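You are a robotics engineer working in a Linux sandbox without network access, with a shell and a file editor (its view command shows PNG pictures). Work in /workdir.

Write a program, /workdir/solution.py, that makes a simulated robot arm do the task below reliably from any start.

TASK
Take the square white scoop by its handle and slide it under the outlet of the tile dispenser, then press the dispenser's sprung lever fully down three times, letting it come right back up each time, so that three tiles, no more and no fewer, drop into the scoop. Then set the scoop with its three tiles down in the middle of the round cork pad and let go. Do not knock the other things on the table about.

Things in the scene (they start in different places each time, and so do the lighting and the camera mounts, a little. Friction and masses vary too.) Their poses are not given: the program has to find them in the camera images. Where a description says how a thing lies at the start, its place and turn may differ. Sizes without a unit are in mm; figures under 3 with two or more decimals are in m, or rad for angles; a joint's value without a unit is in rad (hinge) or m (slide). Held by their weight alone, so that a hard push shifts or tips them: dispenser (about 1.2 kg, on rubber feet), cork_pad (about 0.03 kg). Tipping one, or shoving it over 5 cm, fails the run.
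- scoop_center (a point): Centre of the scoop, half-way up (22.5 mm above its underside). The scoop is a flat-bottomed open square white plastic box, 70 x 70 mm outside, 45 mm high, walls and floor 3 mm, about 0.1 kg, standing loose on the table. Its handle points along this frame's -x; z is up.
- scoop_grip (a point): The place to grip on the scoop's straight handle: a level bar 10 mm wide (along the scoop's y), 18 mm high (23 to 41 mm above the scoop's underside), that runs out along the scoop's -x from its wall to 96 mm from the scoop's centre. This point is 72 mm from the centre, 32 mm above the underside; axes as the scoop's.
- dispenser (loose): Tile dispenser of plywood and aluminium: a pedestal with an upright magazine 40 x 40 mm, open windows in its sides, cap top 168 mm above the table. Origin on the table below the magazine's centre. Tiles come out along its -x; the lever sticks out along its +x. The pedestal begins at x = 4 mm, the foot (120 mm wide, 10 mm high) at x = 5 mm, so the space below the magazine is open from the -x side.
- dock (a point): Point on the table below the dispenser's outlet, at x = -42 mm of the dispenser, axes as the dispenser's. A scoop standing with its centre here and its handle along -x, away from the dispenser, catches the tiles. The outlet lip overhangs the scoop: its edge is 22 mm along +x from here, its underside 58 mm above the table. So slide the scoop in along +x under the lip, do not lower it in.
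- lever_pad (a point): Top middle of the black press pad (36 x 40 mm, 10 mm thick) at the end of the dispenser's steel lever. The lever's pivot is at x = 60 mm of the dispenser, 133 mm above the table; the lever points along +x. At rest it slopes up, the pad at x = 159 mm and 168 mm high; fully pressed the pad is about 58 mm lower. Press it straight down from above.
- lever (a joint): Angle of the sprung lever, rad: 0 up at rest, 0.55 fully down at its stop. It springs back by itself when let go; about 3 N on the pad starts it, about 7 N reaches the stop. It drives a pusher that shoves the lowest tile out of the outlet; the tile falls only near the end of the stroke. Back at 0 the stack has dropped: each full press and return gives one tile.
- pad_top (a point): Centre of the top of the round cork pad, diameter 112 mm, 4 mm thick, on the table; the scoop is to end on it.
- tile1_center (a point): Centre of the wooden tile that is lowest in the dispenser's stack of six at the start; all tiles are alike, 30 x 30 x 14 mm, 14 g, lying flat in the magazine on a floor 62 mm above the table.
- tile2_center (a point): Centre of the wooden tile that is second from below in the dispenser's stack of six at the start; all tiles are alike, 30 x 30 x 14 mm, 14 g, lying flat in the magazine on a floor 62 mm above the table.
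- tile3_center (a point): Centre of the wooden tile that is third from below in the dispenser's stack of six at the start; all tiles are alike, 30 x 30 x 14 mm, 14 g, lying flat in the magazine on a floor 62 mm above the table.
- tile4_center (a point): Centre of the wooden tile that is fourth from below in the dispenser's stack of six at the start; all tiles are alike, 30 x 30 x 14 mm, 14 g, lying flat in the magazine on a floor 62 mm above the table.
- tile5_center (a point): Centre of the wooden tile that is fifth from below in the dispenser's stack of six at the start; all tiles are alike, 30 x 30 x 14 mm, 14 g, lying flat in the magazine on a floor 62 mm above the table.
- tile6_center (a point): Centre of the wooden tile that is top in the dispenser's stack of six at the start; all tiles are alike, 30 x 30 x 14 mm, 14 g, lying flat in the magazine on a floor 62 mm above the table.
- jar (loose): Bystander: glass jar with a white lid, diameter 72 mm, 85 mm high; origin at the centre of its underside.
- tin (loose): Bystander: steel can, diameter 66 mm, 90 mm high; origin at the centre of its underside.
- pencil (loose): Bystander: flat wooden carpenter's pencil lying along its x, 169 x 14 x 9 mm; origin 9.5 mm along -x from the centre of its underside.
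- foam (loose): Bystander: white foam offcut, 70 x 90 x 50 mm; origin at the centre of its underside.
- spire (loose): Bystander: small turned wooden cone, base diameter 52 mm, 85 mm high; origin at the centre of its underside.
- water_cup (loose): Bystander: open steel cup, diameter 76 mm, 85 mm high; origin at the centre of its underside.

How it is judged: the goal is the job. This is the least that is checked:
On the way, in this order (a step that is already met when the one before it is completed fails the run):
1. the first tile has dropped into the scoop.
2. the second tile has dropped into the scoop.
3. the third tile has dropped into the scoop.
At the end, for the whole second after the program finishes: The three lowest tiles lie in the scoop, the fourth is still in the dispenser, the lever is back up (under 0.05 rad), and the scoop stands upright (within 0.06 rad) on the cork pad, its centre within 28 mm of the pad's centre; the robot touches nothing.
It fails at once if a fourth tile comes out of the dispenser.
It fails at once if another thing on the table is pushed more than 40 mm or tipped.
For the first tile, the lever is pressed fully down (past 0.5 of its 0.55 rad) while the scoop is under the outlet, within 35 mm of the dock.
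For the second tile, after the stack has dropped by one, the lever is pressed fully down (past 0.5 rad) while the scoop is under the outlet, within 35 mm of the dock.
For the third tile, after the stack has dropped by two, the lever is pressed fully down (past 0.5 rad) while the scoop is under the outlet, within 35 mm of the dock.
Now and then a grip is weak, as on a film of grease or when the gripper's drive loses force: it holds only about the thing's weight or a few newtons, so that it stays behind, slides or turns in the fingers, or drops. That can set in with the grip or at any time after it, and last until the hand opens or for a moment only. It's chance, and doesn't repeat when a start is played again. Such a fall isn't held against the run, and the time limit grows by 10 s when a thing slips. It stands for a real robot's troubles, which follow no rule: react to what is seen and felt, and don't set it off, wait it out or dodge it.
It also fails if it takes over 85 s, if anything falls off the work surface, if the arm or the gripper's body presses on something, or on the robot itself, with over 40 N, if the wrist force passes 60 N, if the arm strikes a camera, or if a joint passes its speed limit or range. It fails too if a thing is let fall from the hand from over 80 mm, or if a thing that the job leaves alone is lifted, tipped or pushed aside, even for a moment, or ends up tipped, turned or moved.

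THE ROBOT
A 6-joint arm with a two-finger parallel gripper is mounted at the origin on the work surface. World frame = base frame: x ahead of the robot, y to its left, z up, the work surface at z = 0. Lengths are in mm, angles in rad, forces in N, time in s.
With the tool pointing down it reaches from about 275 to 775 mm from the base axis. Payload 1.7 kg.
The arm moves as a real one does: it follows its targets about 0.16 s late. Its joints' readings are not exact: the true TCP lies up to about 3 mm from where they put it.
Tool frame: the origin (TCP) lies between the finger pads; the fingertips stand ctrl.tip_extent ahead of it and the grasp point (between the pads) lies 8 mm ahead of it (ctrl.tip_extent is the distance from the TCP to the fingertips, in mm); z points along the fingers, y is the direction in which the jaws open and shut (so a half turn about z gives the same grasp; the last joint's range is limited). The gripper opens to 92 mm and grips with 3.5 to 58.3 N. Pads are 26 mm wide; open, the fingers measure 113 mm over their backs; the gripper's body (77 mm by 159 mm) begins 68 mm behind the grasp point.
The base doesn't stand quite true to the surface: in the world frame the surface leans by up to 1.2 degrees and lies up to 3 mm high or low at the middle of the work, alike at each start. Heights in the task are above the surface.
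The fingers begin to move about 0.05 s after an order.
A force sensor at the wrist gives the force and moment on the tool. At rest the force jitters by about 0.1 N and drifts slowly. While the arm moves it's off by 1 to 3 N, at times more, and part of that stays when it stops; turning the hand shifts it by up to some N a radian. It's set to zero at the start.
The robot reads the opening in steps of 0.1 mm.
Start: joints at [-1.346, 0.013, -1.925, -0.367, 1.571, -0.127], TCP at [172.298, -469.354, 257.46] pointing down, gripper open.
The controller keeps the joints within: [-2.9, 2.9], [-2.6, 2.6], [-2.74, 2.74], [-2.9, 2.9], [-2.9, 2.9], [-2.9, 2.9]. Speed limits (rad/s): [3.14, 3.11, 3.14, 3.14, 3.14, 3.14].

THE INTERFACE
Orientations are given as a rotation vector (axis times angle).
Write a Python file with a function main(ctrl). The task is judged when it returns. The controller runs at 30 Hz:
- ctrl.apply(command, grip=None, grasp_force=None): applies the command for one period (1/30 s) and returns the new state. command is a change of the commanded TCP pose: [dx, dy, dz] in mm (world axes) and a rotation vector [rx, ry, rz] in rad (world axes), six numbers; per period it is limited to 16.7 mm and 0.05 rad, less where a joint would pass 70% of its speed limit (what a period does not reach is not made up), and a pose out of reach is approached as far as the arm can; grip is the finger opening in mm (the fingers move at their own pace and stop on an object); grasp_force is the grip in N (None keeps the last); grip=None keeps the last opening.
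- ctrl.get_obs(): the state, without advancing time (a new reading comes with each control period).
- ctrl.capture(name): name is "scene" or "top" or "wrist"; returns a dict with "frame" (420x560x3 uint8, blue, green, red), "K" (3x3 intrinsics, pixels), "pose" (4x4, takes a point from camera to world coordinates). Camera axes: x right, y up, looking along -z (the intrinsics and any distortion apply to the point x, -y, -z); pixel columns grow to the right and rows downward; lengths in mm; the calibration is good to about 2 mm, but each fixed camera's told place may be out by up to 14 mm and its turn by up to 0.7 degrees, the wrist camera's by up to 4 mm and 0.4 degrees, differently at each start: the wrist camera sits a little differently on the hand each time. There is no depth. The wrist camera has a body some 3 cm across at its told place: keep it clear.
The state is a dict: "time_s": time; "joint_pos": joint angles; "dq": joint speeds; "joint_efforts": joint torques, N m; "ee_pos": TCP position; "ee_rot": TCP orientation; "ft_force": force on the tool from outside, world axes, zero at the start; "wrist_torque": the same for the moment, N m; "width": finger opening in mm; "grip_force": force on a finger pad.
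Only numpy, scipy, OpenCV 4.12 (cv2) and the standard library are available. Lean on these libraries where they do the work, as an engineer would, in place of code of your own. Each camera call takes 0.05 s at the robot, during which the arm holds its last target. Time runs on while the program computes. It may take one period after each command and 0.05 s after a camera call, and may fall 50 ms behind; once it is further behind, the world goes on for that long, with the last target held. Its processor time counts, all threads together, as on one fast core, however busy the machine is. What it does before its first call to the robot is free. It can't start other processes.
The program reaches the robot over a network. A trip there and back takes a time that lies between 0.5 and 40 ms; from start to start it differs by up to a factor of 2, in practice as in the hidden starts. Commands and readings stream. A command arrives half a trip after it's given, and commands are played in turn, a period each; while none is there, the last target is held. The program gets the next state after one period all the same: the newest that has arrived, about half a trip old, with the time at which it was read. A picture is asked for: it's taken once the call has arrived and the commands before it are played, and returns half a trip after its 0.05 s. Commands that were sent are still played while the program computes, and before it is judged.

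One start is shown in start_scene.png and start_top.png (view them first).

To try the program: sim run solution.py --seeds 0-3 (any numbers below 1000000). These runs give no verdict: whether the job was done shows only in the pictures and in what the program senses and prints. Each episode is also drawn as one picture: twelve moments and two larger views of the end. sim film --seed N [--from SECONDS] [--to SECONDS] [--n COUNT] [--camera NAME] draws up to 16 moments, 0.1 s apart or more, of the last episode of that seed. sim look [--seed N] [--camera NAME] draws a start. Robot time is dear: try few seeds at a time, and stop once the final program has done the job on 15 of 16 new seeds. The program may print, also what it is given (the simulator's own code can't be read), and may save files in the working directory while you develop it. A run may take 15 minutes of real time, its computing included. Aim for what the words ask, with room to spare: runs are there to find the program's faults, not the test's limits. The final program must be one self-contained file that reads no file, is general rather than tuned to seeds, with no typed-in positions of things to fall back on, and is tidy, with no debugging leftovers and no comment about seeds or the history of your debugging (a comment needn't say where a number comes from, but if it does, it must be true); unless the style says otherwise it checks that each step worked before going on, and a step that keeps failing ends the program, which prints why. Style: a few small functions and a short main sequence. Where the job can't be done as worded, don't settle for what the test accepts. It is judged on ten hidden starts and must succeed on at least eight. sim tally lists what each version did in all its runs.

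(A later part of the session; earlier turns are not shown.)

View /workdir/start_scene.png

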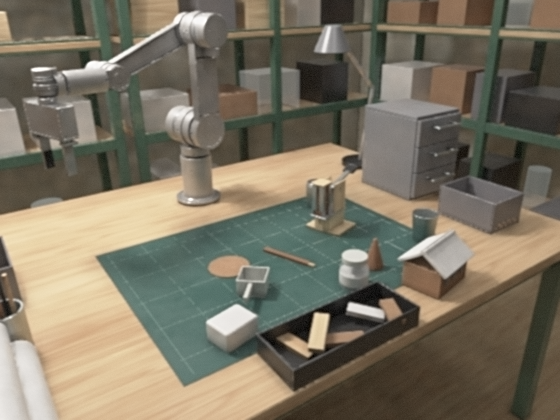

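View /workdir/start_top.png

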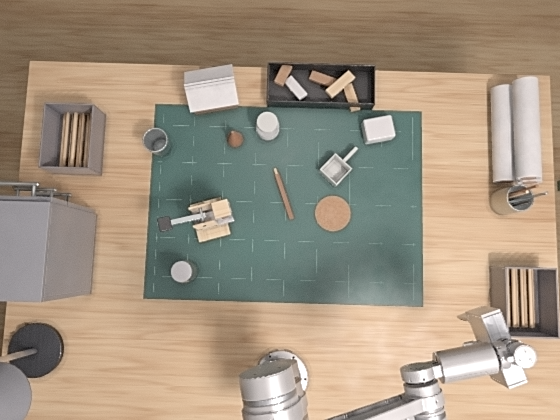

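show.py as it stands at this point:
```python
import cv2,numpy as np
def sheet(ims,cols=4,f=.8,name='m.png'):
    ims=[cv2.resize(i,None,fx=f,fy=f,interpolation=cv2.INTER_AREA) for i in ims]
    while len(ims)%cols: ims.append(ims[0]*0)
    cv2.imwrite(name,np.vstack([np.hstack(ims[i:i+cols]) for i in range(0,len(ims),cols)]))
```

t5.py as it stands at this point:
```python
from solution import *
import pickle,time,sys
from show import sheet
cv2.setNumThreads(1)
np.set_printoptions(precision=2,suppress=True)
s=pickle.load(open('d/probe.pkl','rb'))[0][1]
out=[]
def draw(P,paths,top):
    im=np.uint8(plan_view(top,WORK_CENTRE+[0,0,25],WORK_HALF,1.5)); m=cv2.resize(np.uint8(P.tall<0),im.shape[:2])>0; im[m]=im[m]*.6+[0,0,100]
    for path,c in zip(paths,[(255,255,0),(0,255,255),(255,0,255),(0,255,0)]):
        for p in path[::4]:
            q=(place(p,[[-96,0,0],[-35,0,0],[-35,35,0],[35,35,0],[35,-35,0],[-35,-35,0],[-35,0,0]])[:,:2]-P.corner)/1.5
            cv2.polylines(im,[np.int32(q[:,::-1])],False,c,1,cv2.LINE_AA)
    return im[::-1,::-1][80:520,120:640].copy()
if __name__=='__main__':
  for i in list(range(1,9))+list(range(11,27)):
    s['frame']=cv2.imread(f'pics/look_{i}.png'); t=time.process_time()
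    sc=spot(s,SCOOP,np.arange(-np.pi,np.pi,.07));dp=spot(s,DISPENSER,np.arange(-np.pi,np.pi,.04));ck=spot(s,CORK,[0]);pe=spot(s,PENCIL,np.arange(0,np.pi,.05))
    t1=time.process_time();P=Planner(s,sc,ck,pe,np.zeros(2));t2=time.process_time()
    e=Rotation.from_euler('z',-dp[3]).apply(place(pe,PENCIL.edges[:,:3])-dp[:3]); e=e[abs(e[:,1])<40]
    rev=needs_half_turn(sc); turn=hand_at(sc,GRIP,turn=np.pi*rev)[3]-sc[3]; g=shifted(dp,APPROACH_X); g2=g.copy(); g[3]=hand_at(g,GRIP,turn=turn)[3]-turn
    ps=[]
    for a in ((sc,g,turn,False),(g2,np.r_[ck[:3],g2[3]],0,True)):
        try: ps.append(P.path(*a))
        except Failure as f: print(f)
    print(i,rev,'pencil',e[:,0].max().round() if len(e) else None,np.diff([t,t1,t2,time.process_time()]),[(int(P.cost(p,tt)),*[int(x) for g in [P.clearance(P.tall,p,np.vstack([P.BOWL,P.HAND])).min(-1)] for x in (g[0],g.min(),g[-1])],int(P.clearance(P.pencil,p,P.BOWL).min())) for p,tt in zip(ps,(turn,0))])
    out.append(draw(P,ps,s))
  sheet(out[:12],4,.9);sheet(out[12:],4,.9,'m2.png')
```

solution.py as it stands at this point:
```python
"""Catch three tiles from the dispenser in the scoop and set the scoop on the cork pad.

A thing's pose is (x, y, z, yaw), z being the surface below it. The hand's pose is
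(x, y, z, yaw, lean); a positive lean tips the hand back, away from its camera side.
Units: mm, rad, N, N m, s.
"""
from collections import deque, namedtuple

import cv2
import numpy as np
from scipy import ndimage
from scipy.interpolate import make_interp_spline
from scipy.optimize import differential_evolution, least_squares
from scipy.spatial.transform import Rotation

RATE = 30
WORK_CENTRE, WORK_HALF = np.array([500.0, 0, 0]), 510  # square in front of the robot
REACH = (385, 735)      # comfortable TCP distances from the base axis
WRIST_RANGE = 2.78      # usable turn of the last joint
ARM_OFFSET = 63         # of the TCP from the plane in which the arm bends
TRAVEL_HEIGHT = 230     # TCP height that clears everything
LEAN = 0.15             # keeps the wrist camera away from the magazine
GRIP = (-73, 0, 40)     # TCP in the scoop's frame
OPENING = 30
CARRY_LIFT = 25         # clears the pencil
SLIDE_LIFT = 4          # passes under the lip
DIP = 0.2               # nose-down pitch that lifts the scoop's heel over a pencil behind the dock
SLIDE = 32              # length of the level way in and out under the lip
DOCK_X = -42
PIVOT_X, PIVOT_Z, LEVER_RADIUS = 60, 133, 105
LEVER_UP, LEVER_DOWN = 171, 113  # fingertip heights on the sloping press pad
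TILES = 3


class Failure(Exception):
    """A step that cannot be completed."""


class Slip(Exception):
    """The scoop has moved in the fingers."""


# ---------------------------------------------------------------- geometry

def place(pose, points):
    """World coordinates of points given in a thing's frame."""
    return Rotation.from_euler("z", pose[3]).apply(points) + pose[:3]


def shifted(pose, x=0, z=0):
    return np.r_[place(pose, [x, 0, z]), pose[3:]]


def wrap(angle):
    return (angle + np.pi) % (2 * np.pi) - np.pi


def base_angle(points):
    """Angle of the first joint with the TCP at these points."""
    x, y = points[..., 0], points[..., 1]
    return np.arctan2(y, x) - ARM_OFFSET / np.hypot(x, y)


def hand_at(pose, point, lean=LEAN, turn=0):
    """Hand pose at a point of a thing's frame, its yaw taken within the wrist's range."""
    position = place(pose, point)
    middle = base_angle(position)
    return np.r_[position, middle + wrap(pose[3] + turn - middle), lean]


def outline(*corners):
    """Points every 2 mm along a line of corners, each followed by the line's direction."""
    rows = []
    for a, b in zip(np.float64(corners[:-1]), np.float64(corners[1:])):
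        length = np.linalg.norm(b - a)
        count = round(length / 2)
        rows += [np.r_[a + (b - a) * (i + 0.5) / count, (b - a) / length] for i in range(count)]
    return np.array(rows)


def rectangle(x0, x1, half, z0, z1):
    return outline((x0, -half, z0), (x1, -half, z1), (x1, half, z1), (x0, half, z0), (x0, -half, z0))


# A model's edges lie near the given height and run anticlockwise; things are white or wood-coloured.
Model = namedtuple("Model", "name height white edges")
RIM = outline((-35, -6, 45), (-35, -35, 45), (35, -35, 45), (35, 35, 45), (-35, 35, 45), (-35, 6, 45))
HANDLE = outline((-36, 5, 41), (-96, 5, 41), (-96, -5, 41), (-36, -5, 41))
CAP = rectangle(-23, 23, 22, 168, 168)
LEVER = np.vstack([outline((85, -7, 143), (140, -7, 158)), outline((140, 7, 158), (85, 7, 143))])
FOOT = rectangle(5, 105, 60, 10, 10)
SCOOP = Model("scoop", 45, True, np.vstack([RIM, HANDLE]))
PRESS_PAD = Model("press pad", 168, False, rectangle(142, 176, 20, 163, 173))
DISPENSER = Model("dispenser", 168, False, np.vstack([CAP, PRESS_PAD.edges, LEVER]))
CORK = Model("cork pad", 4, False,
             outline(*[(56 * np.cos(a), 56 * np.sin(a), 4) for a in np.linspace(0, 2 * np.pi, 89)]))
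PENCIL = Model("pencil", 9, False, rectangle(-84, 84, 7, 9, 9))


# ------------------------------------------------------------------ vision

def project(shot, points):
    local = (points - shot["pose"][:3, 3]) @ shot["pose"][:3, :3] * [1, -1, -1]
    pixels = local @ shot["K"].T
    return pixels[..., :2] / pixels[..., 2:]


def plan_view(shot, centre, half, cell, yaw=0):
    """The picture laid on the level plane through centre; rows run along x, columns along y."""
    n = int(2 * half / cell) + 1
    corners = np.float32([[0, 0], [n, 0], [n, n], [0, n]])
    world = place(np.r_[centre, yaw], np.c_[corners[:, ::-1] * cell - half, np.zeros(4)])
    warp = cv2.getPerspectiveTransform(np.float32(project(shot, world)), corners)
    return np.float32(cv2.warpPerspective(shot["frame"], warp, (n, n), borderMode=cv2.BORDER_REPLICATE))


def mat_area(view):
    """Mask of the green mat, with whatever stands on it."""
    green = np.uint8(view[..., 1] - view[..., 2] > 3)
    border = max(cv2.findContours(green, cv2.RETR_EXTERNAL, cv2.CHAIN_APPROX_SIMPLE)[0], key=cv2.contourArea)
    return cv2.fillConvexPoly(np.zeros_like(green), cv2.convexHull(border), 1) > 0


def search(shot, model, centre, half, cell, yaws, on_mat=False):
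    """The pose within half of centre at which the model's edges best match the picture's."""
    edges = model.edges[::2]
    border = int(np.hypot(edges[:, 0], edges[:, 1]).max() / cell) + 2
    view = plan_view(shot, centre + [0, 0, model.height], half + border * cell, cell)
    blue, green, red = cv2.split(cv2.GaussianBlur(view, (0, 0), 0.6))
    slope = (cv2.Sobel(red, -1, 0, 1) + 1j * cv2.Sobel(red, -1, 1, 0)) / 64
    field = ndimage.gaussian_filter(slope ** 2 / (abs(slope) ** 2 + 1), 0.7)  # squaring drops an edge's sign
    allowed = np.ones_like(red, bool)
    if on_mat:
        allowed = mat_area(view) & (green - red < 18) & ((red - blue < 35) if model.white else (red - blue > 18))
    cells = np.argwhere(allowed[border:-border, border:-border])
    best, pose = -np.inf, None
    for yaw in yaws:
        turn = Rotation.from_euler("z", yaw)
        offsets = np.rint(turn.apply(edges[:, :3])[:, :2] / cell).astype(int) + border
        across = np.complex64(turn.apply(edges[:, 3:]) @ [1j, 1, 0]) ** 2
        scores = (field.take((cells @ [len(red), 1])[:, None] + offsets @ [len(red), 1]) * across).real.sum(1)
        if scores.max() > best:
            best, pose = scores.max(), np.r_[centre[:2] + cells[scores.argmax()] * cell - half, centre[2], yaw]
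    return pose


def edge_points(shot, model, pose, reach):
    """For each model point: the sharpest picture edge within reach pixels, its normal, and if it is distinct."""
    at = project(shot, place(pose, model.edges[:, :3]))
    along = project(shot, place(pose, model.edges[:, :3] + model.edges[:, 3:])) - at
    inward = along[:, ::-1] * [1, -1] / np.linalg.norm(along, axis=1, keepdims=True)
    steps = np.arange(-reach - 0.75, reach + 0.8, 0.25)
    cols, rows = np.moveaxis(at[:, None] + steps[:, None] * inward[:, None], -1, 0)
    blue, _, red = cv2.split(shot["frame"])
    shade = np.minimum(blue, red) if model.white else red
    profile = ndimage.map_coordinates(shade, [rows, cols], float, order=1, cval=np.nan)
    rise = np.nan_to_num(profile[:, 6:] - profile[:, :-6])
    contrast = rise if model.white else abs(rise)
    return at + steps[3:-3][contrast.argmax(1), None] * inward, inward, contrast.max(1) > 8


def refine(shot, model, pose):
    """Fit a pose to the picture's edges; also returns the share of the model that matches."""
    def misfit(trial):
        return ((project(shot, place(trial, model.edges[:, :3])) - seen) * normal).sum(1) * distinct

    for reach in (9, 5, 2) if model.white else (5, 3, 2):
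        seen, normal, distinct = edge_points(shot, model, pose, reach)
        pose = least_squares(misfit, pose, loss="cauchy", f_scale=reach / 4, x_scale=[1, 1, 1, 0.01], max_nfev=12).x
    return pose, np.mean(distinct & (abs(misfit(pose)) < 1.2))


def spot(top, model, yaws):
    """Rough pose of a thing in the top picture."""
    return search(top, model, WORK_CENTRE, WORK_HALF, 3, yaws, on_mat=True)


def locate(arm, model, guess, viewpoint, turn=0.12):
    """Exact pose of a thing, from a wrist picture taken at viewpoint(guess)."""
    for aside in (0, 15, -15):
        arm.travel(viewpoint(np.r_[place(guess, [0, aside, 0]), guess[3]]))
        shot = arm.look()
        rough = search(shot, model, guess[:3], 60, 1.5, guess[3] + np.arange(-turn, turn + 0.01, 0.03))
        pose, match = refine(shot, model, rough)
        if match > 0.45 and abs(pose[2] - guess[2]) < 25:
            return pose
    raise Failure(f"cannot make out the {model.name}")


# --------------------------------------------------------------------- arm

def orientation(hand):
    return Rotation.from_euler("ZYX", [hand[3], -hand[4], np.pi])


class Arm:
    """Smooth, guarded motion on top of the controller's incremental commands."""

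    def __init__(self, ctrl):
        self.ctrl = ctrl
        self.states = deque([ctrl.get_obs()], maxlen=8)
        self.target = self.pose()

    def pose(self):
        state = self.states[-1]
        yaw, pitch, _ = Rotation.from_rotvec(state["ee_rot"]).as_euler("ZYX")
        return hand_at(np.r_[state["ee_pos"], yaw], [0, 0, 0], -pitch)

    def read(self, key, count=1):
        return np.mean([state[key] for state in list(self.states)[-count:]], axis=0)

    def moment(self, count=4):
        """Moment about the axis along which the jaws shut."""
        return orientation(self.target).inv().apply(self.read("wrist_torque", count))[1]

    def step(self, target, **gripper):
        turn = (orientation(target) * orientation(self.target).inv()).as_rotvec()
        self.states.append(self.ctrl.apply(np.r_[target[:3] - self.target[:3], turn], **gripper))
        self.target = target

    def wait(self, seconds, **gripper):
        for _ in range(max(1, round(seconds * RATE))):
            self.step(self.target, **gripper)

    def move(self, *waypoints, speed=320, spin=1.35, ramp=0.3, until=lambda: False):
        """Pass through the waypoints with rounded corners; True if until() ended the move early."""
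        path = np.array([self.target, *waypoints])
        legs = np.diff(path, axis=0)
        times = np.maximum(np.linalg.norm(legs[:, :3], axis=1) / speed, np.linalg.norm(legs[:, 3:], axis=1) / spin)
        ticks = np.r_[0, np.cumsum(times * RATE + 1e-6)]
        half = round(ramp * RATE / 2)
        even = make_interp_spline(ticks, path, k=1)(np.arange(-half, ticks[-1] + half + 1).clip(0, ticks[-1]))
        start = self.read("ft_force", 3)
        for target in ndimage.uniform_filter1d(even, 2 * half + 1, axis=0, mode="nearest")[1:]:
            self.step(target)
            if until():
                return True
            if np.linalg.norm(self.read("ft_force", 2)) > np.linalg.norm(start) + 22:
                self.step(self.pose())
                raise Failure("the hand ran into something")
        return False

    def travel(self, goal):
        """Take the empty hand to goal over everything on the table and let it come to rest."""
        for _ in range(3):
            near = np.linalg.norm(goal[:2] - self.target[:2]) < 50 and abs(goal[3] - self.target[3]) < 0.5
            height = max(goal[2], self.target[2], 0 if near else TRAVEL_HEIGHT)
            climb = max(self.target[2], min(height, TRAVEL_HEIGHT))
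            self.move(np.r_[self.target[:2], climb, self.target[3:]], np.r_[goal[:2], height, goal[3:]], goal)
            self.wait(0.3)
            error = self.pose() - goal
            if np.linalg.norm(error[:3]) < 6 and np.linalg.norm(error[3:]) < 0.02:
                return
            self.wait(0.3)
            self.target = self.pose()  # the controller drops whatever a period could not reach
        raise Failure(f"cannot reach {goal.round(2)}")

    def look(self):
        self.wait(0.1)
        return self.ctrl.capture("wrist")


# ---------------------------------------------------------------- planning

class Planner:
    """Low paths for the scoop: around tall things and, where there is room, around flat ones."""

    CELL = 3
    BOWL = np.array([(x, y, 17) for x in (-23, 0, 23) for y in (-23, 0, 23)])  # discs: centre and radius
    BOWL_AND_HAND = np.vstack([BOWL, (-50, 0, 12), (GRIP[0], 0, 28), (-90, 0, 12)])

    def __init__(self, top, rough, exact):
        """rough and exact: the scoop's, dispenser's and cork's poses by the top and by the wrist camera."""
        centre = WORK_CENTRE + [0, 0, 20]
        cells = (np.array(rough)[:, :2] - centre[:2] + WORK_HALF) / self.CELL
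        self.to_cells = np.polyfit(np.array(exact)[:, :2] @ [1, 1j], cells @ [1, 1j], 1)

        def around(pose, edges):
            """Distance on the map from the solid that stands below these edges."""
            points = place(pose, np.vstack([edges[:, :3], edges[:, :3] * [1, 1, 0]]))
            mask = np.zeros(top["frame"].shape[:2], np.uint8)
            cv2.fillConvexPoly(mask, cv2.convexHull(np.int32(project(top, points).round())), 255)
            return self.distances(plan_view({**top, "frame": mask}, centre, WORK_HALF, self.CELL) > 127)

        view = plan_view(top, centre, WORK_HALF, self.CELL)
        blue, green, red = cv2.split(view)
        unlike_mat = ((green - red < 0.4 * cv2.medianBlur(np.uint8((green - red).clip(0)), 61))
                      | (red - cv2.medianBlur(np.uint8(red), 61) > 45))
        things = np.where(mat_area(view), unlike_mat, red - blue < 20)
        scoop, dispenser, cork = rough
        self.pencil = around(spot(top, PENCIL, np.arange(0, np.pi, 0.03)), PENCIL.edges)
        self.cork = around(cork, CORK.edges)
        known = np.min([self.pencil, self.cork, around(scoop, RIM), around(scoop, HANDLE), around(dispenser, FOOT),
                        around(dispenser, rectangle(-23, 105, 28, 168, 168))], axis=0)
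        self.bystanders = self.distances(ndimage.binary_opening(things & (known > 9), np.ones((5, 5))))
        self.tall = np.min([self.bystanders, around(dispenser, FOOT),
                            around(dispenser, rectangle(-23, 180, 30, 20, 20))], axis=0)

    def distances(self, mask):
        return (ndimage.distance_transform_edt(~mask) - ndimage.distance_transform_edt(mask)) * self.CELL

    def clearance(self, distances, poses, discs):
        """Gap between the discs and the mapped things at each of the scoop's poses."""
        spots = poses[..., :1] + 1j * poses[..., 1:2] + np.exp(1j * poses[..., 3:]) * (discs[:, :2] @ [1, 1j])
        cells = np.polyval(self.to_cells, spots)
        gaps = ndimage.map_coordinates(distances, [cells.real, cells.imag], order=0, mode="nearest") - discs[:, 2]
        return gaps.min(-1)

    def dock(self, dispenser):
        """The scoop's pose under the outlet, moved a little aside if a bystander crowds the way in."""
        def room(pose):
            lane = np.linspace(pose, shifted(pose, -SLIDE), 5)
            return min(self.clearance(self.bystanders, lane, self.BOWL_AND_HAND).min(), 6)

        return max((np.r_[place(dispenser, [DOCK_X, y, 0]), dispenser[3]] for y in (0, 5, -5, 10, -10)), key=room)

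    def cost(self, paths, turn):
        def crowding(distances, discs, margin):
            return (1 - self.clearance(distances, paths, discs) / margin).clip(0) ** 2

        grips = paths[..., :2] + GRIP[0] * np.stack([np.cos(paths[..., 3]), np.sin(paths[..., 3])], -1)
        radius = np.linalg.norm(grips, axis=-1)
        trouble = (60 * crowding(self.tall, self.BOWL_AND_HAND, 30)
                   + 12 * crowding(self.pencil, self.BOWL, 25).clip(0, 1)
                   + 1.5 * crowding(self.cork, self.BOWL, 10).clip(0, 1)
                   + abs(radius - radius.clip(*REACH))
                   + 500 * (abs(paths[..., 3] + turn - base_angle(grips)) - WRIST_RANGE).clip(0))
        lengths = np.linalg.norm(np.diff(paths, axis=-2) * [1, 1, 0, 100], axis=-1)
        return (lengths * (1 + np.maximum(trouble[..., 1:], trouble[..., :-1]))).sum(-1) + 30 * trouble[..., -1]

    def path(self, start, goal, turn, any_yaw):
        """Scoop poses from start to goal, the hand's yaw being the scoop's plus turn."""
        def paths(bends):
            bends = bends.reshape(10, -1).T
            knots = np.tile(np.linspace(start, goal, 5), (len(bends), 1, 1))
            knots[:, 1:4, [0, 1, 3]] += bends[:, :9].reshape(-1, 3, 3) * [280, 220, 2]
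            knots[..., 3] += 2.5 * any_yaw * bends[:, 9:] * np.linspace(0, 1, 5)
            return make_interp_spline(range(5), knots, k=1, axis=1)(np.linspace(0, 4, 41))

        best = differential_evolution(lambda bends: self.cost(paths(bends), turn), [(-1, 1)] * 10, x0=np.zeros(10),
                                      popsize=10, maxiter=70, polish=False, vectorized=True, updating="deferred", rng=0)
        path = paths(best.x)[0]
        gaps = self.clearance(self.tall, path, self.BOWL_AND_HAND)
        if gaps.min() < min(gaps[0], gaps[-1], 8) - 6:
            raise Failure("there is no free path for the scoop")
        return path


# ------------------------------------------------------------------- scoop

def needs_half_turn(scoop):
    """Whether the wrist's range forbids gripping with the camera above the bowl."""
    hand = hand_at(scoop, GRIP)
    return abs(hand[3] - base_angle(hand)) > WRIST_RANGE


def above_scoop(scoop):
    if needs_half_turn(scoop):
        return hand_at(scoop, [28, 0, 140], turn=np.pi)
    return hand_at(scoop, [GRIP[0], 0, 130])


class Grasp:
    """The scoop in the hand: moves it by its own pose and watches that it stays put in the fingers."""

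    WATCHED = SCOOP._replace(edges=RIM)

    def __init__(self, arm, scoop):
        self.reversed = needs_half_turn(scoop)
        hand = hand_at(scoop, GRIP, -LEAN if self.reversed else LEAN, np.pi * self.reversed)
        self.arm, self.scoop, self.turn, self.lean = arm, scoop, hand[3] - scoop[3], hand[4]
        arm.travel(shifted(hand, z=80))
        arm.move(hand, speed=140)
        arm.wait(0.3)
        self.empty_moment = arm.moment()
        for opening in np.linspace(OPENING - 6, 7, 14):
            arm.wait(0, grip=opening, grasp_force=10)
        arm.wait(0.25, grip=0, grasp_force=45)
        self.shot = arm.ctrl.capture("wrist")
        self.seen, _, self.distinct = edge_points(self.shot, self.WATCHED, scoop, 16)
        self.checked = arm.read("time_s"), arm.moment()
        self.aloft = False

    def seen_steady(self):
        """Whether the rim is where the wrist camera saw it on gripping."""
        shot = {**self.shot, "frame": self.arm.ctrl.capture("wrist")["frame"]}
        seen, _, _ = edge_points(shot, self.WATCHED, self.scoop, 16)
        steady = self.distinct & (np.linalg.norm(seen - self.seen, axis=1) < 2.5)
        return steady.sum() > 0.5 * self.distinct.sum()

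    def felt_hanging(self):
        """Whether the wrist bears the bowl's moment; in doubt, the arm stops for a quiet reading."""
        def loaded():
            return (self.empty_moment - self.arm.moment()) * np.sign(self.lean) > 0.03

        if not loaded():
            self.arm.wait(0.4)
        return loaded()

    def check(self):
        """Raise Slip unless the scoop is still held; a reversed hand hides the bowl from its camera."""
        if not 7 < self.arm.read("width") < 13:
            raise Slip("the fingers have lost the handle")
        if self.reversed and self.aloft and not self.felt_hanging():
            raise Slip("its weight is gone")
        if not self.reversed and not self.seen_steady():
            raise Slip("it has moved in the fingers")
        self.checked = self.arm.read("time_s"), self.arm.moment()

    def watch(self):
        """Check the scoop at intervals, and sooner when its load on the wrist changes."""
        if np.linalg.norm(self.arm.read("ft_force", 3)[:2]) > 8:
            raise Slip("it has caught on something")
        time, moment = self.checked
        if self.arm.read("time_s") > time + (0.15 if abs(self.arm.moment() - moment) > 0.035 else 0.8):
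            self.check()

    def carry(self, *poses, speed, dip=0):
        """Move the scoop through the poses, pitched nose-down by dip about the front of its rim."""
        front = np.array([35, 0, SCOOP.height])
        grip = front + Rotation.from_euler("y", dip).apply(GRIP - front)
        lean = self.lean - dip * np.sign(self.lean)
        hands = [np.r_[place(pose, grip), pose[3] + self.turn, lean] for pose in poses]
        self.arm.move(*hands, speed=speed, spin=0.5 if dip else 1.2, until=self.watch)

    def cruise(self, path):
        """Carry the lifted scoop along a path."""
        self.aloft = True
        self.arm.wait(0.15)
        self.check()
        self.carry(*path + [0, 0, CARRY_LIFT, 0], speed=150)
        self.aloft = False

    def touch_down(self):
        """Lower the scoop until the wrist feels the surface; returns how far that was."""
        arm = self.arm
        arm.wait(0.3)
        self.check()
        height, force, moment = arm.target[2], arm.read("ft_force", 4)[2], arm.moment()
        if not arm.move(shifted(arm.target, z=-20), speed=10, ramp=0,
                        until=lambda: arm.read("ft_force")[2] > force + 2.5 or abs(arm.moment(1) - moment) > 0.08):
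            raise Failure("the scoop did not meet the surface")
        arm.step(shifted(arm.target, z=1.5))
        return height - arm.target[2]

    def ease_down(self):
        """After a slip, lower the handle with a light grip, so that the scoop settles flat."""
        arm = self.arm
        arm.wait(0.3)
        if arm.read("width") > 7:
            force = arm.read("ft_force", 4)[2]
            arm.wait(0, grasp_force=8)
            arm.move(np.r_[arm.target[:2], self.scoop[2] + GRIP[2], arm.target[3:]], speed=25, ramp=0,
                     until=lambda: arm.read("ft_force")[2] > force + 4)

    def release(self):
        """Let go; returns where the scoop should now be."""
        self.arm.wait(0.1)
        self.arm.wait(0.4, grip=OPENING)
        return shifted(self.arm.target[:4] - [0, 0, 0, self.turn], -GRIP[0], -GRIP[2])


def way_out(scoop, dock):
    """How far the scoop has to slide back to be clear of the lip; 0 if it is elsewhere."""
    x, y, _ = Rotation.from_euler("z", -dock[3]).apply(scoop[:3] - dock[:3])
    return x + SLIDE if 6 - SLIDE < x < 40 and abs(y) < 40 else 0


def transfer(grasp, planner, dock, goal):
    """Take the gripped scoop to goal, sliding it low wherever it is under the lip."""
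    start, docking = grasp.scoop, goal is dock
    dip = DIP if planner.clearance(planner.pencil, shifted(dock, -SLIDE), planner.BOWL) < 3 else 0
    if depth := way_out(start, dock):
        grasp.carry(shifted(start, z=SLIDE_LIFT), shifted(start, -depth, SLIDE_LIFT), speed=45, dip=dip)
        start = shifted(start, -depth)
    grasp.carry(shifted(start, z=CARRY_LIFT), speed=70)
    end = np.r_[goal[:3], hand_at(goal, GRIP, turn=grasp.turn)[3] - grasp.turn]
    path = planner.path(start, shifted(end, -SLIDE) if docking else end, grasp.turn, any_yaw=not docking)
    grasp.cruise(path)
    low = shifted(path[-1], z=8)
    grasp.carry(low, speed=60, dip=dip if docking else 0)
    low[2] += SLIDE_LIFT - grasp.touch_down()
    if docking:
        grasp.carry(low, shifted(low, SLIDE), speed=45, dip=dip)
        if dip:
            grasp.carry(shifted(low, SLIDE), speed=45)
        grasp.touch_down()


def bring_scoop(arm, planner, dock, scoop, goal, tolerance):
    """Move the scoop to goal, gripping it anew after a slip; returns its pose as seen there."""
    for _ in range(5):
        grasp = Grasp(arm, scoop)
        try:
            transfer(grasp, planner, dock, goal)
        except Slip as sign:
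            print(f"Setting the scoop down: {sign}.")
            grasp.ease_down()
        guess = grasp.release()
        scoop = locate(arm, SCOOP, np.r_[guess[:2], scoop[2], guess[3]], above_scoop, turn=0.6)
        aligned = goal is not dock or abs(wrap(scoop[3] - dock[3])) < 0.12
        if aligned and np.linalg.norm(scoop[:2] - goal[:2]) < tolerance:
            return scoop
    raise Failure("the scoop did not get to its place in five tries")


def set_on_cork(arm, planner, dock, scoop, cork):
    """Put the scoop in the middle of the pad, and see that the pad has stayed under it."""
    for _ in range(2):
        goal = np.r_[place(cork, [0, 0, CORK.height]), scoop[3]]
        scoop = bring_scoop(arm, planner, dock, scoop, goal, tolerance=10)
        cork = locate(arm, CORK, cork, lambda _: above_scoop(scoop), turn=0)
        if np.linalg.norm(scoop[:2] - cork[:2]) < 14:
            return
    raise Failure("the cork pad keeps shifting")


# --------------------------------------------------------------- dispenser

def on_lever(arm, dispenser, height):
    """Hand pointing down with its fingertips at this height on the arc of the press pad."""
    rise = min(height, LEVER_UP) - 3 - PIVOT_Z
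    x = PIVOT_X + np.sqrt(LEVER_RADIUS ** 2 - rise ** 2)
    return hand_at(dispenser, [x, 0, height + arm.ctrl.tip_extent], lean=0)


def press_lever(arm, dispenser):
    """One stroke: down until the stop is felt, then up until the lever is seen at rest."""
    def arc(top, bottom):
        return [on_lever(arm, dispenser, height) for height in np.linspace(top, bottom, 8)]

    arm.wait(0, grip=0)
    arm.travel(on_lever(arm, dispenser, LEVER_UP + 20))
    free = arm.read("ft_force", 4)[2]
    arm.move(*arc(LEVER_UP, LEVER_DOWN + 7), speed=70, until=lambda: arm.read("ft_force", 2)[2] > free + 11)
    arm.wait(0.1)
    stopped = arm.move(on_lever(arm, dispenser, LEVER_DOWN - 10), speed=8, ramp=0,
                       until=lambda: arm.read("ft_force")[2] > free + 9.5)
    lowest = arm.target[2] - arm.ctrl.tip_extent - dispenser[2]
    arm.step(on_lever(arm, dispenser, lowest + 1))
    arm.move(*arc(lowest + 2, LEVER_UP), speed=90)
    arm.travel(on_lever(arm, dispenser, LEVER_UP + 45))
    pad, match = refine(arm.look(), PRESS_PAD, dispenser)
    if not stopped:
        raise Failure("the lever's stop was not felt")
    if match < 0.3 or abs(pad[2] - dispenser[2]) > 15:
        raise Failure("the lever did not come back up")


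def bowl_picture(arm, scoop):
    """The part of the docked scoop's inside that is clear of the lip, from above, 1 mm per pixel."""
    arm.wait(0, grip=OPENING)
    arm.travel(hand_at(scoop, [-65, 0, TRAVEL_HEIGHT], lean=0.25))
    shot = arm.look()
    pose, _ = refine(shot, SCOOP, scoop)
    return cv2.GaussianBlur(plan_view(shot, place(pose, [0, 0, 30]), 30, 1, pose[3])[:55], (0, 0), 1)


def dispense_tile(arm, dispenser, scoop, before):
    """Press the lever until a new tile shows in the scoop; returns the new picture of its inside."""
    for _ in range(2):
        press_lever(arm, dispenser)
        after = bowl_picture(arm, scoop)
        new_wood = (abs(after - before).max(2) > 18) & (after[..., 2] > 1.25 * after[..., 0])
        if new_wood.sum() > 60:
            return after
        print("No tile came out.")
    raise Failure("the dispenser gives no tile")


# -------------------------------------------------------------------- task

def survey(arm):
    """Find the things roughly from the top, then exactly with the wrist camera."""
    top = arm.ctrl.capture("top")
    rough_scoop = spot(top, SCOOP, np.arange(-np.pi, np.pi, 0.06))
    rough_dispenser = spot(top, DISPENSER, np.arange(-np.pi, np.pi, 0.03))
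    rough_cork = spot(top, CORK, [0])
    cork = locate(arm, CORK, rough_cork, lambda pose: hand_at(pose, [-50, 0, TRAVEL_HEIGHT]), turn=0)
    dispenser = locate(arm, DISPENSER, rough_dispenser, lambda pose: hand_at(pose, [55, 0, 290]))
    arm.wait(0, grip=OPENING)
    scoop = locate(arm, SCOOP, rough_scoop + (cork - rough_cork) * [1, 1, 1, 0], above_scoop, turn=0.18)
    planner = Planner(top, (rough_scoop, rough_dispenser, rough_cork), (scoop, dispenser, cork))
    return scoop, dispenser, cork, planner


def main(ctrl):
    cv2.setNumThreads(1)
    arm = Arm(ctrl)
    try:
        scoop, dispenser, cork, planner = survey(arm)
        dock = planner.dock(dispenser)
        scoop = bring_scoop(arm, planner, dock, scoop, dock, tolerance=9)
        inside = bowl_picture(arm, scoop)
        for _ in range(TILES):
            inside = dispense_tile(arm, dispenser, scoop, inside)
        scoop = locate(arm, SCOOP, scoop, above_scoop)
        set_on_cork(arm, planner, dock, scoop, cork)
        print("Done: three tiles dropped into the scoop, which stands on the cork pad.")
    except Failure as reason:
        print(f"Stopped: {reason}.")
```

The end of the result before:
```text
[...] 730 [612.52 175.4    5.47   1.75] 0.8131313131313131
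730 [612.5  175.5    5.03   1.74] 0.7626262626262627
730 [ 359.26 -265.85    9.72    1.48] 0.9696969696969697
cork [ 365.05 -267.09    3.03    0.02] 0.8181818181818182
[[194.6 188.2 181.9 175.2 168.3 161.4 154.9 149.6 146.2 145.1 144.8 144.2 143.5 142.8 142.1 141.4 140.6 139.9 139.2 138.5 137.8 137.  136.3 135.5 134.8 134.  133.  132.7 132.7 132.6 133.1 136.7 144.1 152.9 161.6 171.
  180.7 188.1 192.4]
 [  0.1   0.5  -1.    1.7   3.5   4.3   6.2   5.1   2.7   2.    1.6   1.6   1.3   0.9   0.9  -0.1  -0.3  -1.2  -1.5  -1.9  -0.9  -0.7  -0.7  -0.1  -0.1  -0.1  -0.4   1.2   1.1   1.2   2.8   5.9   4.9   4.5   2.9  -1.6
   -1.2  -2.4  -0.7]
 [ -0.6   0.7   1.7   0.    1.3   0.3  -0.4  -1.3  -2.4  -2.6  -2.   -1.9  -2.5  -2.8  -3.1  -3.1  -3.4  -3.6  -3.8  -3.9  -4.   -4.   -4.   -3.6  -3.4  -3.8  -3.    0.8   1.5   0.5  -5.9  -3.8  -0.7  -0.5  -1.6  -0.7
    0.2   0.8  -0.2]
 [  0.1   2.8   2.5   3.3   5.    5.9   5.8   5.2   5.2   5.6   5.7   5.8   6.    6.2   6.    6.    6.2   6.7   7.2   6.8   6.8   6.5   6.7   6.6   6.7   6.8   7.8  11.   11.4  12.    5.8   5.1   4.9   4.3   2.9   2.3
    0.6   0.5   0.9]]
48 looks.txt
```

```bash
cd /workdir; sed -i 's/shifted(path\[-1\], z=8)/shifted(path[-1], z=9)/; s/refine(arm.look(), PRESS_PAD, dispenser)/refine(arm.look(), PRESS_PAD, dispenser)/' solution.py; cat > t5.py <<'E'
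from solution import *
import pickle,time,sys
from show import sheet
cv2.setNumThreads(1)
np.set_printoptions(precision=2,suppress=True)
s=pickle.load(open('d/probe.pkl','rb'))[0][1]
out=[]
F=[(24+i,l.split()[1]) for i,l in enumerate(open('looks.txt'))]+[(14,'pics/look_17.png'),(20,'pics/look_23.png')]
for i,f in F:
    s['frame']=cv2.imread(f); t=time.process_time()
    sc=spot(s,SCOOP,np.arange(-np.pi,np.pi,.06));dp=spot(s,DISPENSER,np.arange(-np.pi,np.pi,.03));ck=spot(s,CORK,[0])
    t1=time.process_time();P=Planner(s,(sc,dp,ck),(sc,dp,ck));t2=time.process_time(); dk=P.dock(dp)
    rev=needs_half_turn(sc); turn=hand_at(sc,GRIP,turn=np.pi*rev)[3]-sc[3]; g=shifted(dk,-SLIDE); g2=g.copy(); g[3]=hand_at(g,GRIP,turn=turn)[3]-turn
    ps=[]
    for a in ((sc,g,turn,False),(g2,np.r_[ck[:3],g2[3]],0,True)):
        try: ps.append(P.path(*a))
        except Failure as f: print(f)
    lane=np.linspace(dk,g2,5)
    print(i,int(rev),'r',[int(np.hypot(*place(p,q)[:2])) for p,q in((sc,GRIP),(g,GRIP),(dp,[160,0,0]))],'aside',round(np.linalg.norm(dk-shifted(dp,DOCK_X))),int(P.clearance(P.bystanders,lane,P.BOWL_AND_HAND).min()),'pen',int(P.clearance(P.pencil,dk,P.BOWL)),'cork',int(P.clearance(P.cork,g,P.BOWL)),np.diff([t,t1,t2,time.process_time()]),[(int(P.cost(p,tt)),*[int(x) for g in [P.clearance(P.tall,p,P.BOWL_AND_HAND)] for x in (g[0],g.min(),g[-1])],int(P.clearance(P.pencil,p,P.BOWL).min())) for p,tt in zip(ps,(turn,0))])
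    im=np.uint8(plan_view(s,WORK_CENTRE+[0,0,20],WORK_HALF,1.5)); m=cv2.resize(np.uint8(P.tall<0),im.shape[:2])>0; im[m]=im[m]*.6+[0,0,100]
    m=cv2.resize(np.uint8(P.pencil<0),im.shape[:2])>0; im[m]=im[m]*.5+[120,0,0]
    for path,c in zip(ps,[(255,255,0),(0,255,255)]):
        for p in path[::8]:
            q=(place(p,[[-96,0,0],[-35,0,0],[-35,35,0],[35,35,0],[35,-35,0],[-35,-35,0],[-35,0,0]])[:,:2]-WORK_CENTRE[:2]+WORK_HALF)/1.5
            cv2.polylines(im,[np.int32(q[:,::-1])],False,c,1,cv2.LINE_AA)
    out.append(cv2.putText(im[::-1,::-1][110:520,120:660].copy(),str(i),(5,400),0,1,(255,255,255),2))
sheet(out[:25],5,.62);sheet(out[25:],5,.62,'m2.png')
E
OPENBLAS_NUM_THREADS=1 python3 t5.py
```

View /workdir/m.png

View /workdir/m2.png

```text
24 0 r [593, 622, 674] aside 0 46 pen 157 cork 272 [0.61 0.11 0.44] [(1639, 65, 7, 7, 31), (947, 7, 7, 203, 25)]
25 0 r [577, 509, 631] aside 0 143 pen 58 cork 243 [0.96 0.09 0.43] [(1955, 85, 7, 7, 17), (929, 7, 7, 233, 15)]
26 0 r [520, 547, 592] aside 0 132 pen 189 cork 216 [0.42 0.11 0.49] [(2624, 241, 7, 7, 23), (855, 7, 7, 39, 27)]
27 0 r [466, 421, 611] aside 0 121 pen 129 cork 237 [0.4  0.1  0.52] [(1828, 243, 7, 7, 23), (1081, 7, 7, 40, 24)]
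28 0 r [440, 449, 568] aside 0 136 pen 58 cork 102 [0.43 0.1  0.4 ] [(1428, 107, 7, 7, 24), (709, 7, 7, 112, 23)]
29 0 r [549, 408, 581] aside 0 102 pen 185 cork 405 [0.38 0.1  0.46] [(2187, 89, 4, 4, 23), (1207, 4, 4, 112, 24)]
30 0 r [684, 587, 646] aside 0 76 pen 130 cork 238 [0.5  0.1  0.43] [(2829, 74, 10, 10, -29), (858, 10, 10, 239, 27)]
31 1 r [482, 584, 598] aside 0 115 pen 136 cork 172 [0.33 0.11 0.39] [(1727, 230, 7, 7, 25), (2319, 7, 7, 127, -26)]
32 0 r [629, 643, 693] aside 0 81 pen 226 cork 238 [0.42 0.11 0.4 ] [(2226, 193, 7, 7, 25), (2409, 7, 7, 134, -26)]
33 0 r [499, 525, 689] aside 0 118 pen 175 cork 220 [0.35 0.11 0.52] [(1800, 244, 7, 7, 32), (1037, 7, 7, 177, 27)]
34 0 r [547, 420, 542] aside 0 148 pen 192 cork 310 [1.   0.1  0.51] [(1854, 66, 7, 7, 25), (969, 7, 7, 72, 28)]
35 0 r [528, 693, 599] aside 10 -7 pen 181 cork 277 [0.47 0.11 0.55] [(4681, 251, -7, -7, 27), (1773, -7, -7, 58, 22)]
36 0 r [454, 667, 679] aside 0 17 pen 151 cork 290 [0.55 0.1  0.55] [(3205, 195, 7, 7, 23), (1400, 7, 7, 89, 19)]
37 0 r [699, 623, 618] aside 0 59 pen 287 cork 466 [0.33 0.11 0.51] [(2024, 161, 7, 7, 22), (1126, 7, 7, 290, 24)]
38 0 r [460, 446, 585] aside 0 82 pen 166 cork 250 [0.5 0.1 0.5] [(1964, 218, 5, 5, 24), (1117, 5, 5, 75, 23)]
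39 1 r [561, 584, 629] aside 0 106 pen 63 cork 110 [0.64 0.1  0.47] [(1383, 121, 10, 10, 17), (2255, 10, 10, 30, -27)]
40 0 r [673, 558, 667] aside 0 96 pen 182 cork 183 [0.48 0.1  0.38] [(1726, 84, 7, 7, 73), (831, 7, 7, 165, 23)]
41 0 r [616, 557, 535] aside 0 138 pen 160 cork 207 [1.05 0.11 0.46] [(2101, 128, 5, 5, 31), (1006, 5, 5, 43, 25)]
42 0 r [637, 506, 647] aside 0 124 pen 80 cork 83 [0.68 0.1  0.39] [(2431, 99, 7, 7, 22), (689, 7, 7, 187, 23)]
43 1 r [730, 542, 489] aside 0 144 pen 128 cork 294 [0.36 0.11 0.51] [(1612, 33, 8, 8, 25), (903, 8, 8, 212, 36)]
44 0 r [726, 615, 454] aside 0 75 pen 173 cork 237 [0.41 0.11 0.56] [(3254, 70, 8, 8, 8), (933, 8, 8, 271, 32)]
45 0 r [612, 557, 503] aside 0 123 pen 214 cork 301 [0.4  0.11 0.53] [(1934, 148, 6, 6, 24), (1181, 6, 6, 288, 23)]
46 1 r [743, 737, 643] aside 0 22 pen 25 cork 188 [0.39 0.11 0.52] [(1880, 5, 5, 8, 24), (824, 8, 8, 118, 25)]
47 0 r [607, 512, 617] aside 0 124 pen 208 cork 310 [0.47 0.11 0.53] [(1956, 53, 5, 5, 21), (1058, 5, 5, 265, 26)]
48 0 r [655, 583, 595] aside 0 126 pen 16 cork 55 [0.31 0.11 0.31] [(3840, 131, 10, 10, -26), (1795, 10, 10, 112, -29)]
49 0 r [545, 673, 667] aside 0 14 pen 178 cork 196 [0.44 0.1  0.52] [(2134, 285, 7, 7, 28), (2477, 7, 7, 58, -26)]
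50 1 r [709, 537, 539] aside 0 121 pen 142 cork 343 [0.4  0.11 0.42] [(1641, 28, 7, 7, 52), (1018, 7, 7, 196, 26)]
51 0 r [491, 521, 648] aside 0 114 pen 117 cork 130 [0.28 0.1  0.53] [(2459, 218, 7, 7, 19), (1005, 7, 7, 37, 16)]
52 0 r [582, 582, 682] aside 0 81 pen 55 cork 179 [0.47 0.1  0.36] [(3259, 152, 7, 7, -29), (2344, 7, 7, 242, -26)]
53 0 r [526, 543, 602] aside 0 92 pen 105 cork 137 [0.44 0.1  0.36] [(2509, 225, 5, 5, 17), (831, 5, 5, 62, 22)]
54 0 r [649, 678, 690] aside 0 14 pen 193 cork 403 [0.58 0.1  0.56] [(3102, 3, 3, 5, 19), (1229, 5, 5, 48, 27)]
55 0 r [665, 454, 686] aside 0 121 pen 145 cork 100 [0.28 0.11 0.49] [(2289, 28, 6, 6, 22), (772, 6, 6, 138, 25)]
56 1 r [641, 706, 623] aside 10 4 pen 75 cork 175 [0.42 0.11 0.53] [(2262, 92, 4, 4, 22), (1165, 4, 4, 131, 23)]
57 0 r [652, 545, 663] aside 0 107 pen 67 cork 205 [0.36 0.11 0.5 ] [(1565, 51, 7, 7, 23), (853, 7, 7, 52, 21)]
58 0 r [638, 466, 679] aside 0 111 pen 185 cork 232 [0.64 0.1  0.45] [(2335, 126, 4, 4, 32), (1022, 4, 4, 166, 20)]
59 0 r [429, 566, 664] aside 0 58 pen 181 cork 238 [0.41 0.1  0.46] [(2045, 226, 7, 7, 23), (2426, 7, 7, 118, -26)]
60 0 r [626, 523, 574] aside 0 108 pen 172 cork 268 [0.53 0.1  0.57] [(2421, 131, 7, 7, 21), (1007, 7, 7, 253, 29)]
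61 1 r [506, 659, 663] aside 0 47 pen 137 cork 272 [0.49 0.11 0.54] [(1752, 282, 8, 8, 23), (1080, 8, 8, 149, 19)]
62 0 r [431, 568, 615] aside 0 102 pen 145 cork 163 [0.42 0.1  0.44] [(1913, 256, 7, 7, 23), (2302, 7, 7, 74, -29)]
63 0 r [699, 635, 734] aside 0 42 pen 166 cork 319 [0.56 0.1  0.53] [(4921, 1, 1, 7, -29), (2595, 7, 7, 129, -29)]
64 0 r [665, 485, 695] aside 0 149 pen 178 cork 200 [0.34 0.11 0.51] [(2299, 80, 4, 4, 31), (1108, 4, 4, 199, 21)]
65 1 r [628, 379, 584] aside 0 122 pen 193 cork 301 [0.34 0.11 0.49] [(2296, 130, 5, 5, 25), (1770, 5, 5, 68, 7)]
66 0 r [603, 672, 629] aside 0 21 pen 124 cork 273 [0.45 0.12 0.56] [(2202, 101, 8, 8, 10), (971, 8, 8, 275, 27)]
67 0 r [481, 472, 643] aside 0 56 pen 46 cork 224 [0.38 0.11 0.57] [(2030, 125, 8, 8, 16), (1412, 8, 8, 178, 16)]
68 0 r [718, 439, 479] aside 0 139 pen 189 cork 289 [0.47 0.11 0.56] [(2573, 2, 2, 7, 25), (952, 7, 7, 272, 26)]
69 0 r [555, 677, 612] aside 10 -10 pen 229 cork 250 [0.52 0.11 0.53] [(5872, 223, -10, -10, 25), (3477, -10, -10, 95, -14)]
70 0 r [523, 588, 574] aside 0 115 pen 95 cork 148 [0.56 0.11 0.49] [(3534, 230, 8, 8, -29), (2048, 8, 8, 71, 4)]
71 0 r [590, 668, 624] aside 0 32 pen 204 cork 268 [0.68 0.1  0.54] [(2020, 187, 7, 7, 25), (1158, 7, 7, 100, 27)]
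14 1 r [506, 734, 649] aside 0 10 pen 91 cork 74 [0.52 0.1  0.55] [(2226, 234, 8, 8, 23), (788, 8, 8, 49, 24)]
20 1 r [709, 650, 703] aside 10 -1 pen 247 cork 359 [0.52 0.11 0.55] [(3393, 103, 1, 1, 22), (1540, 1, 1, 289, 23)]
```

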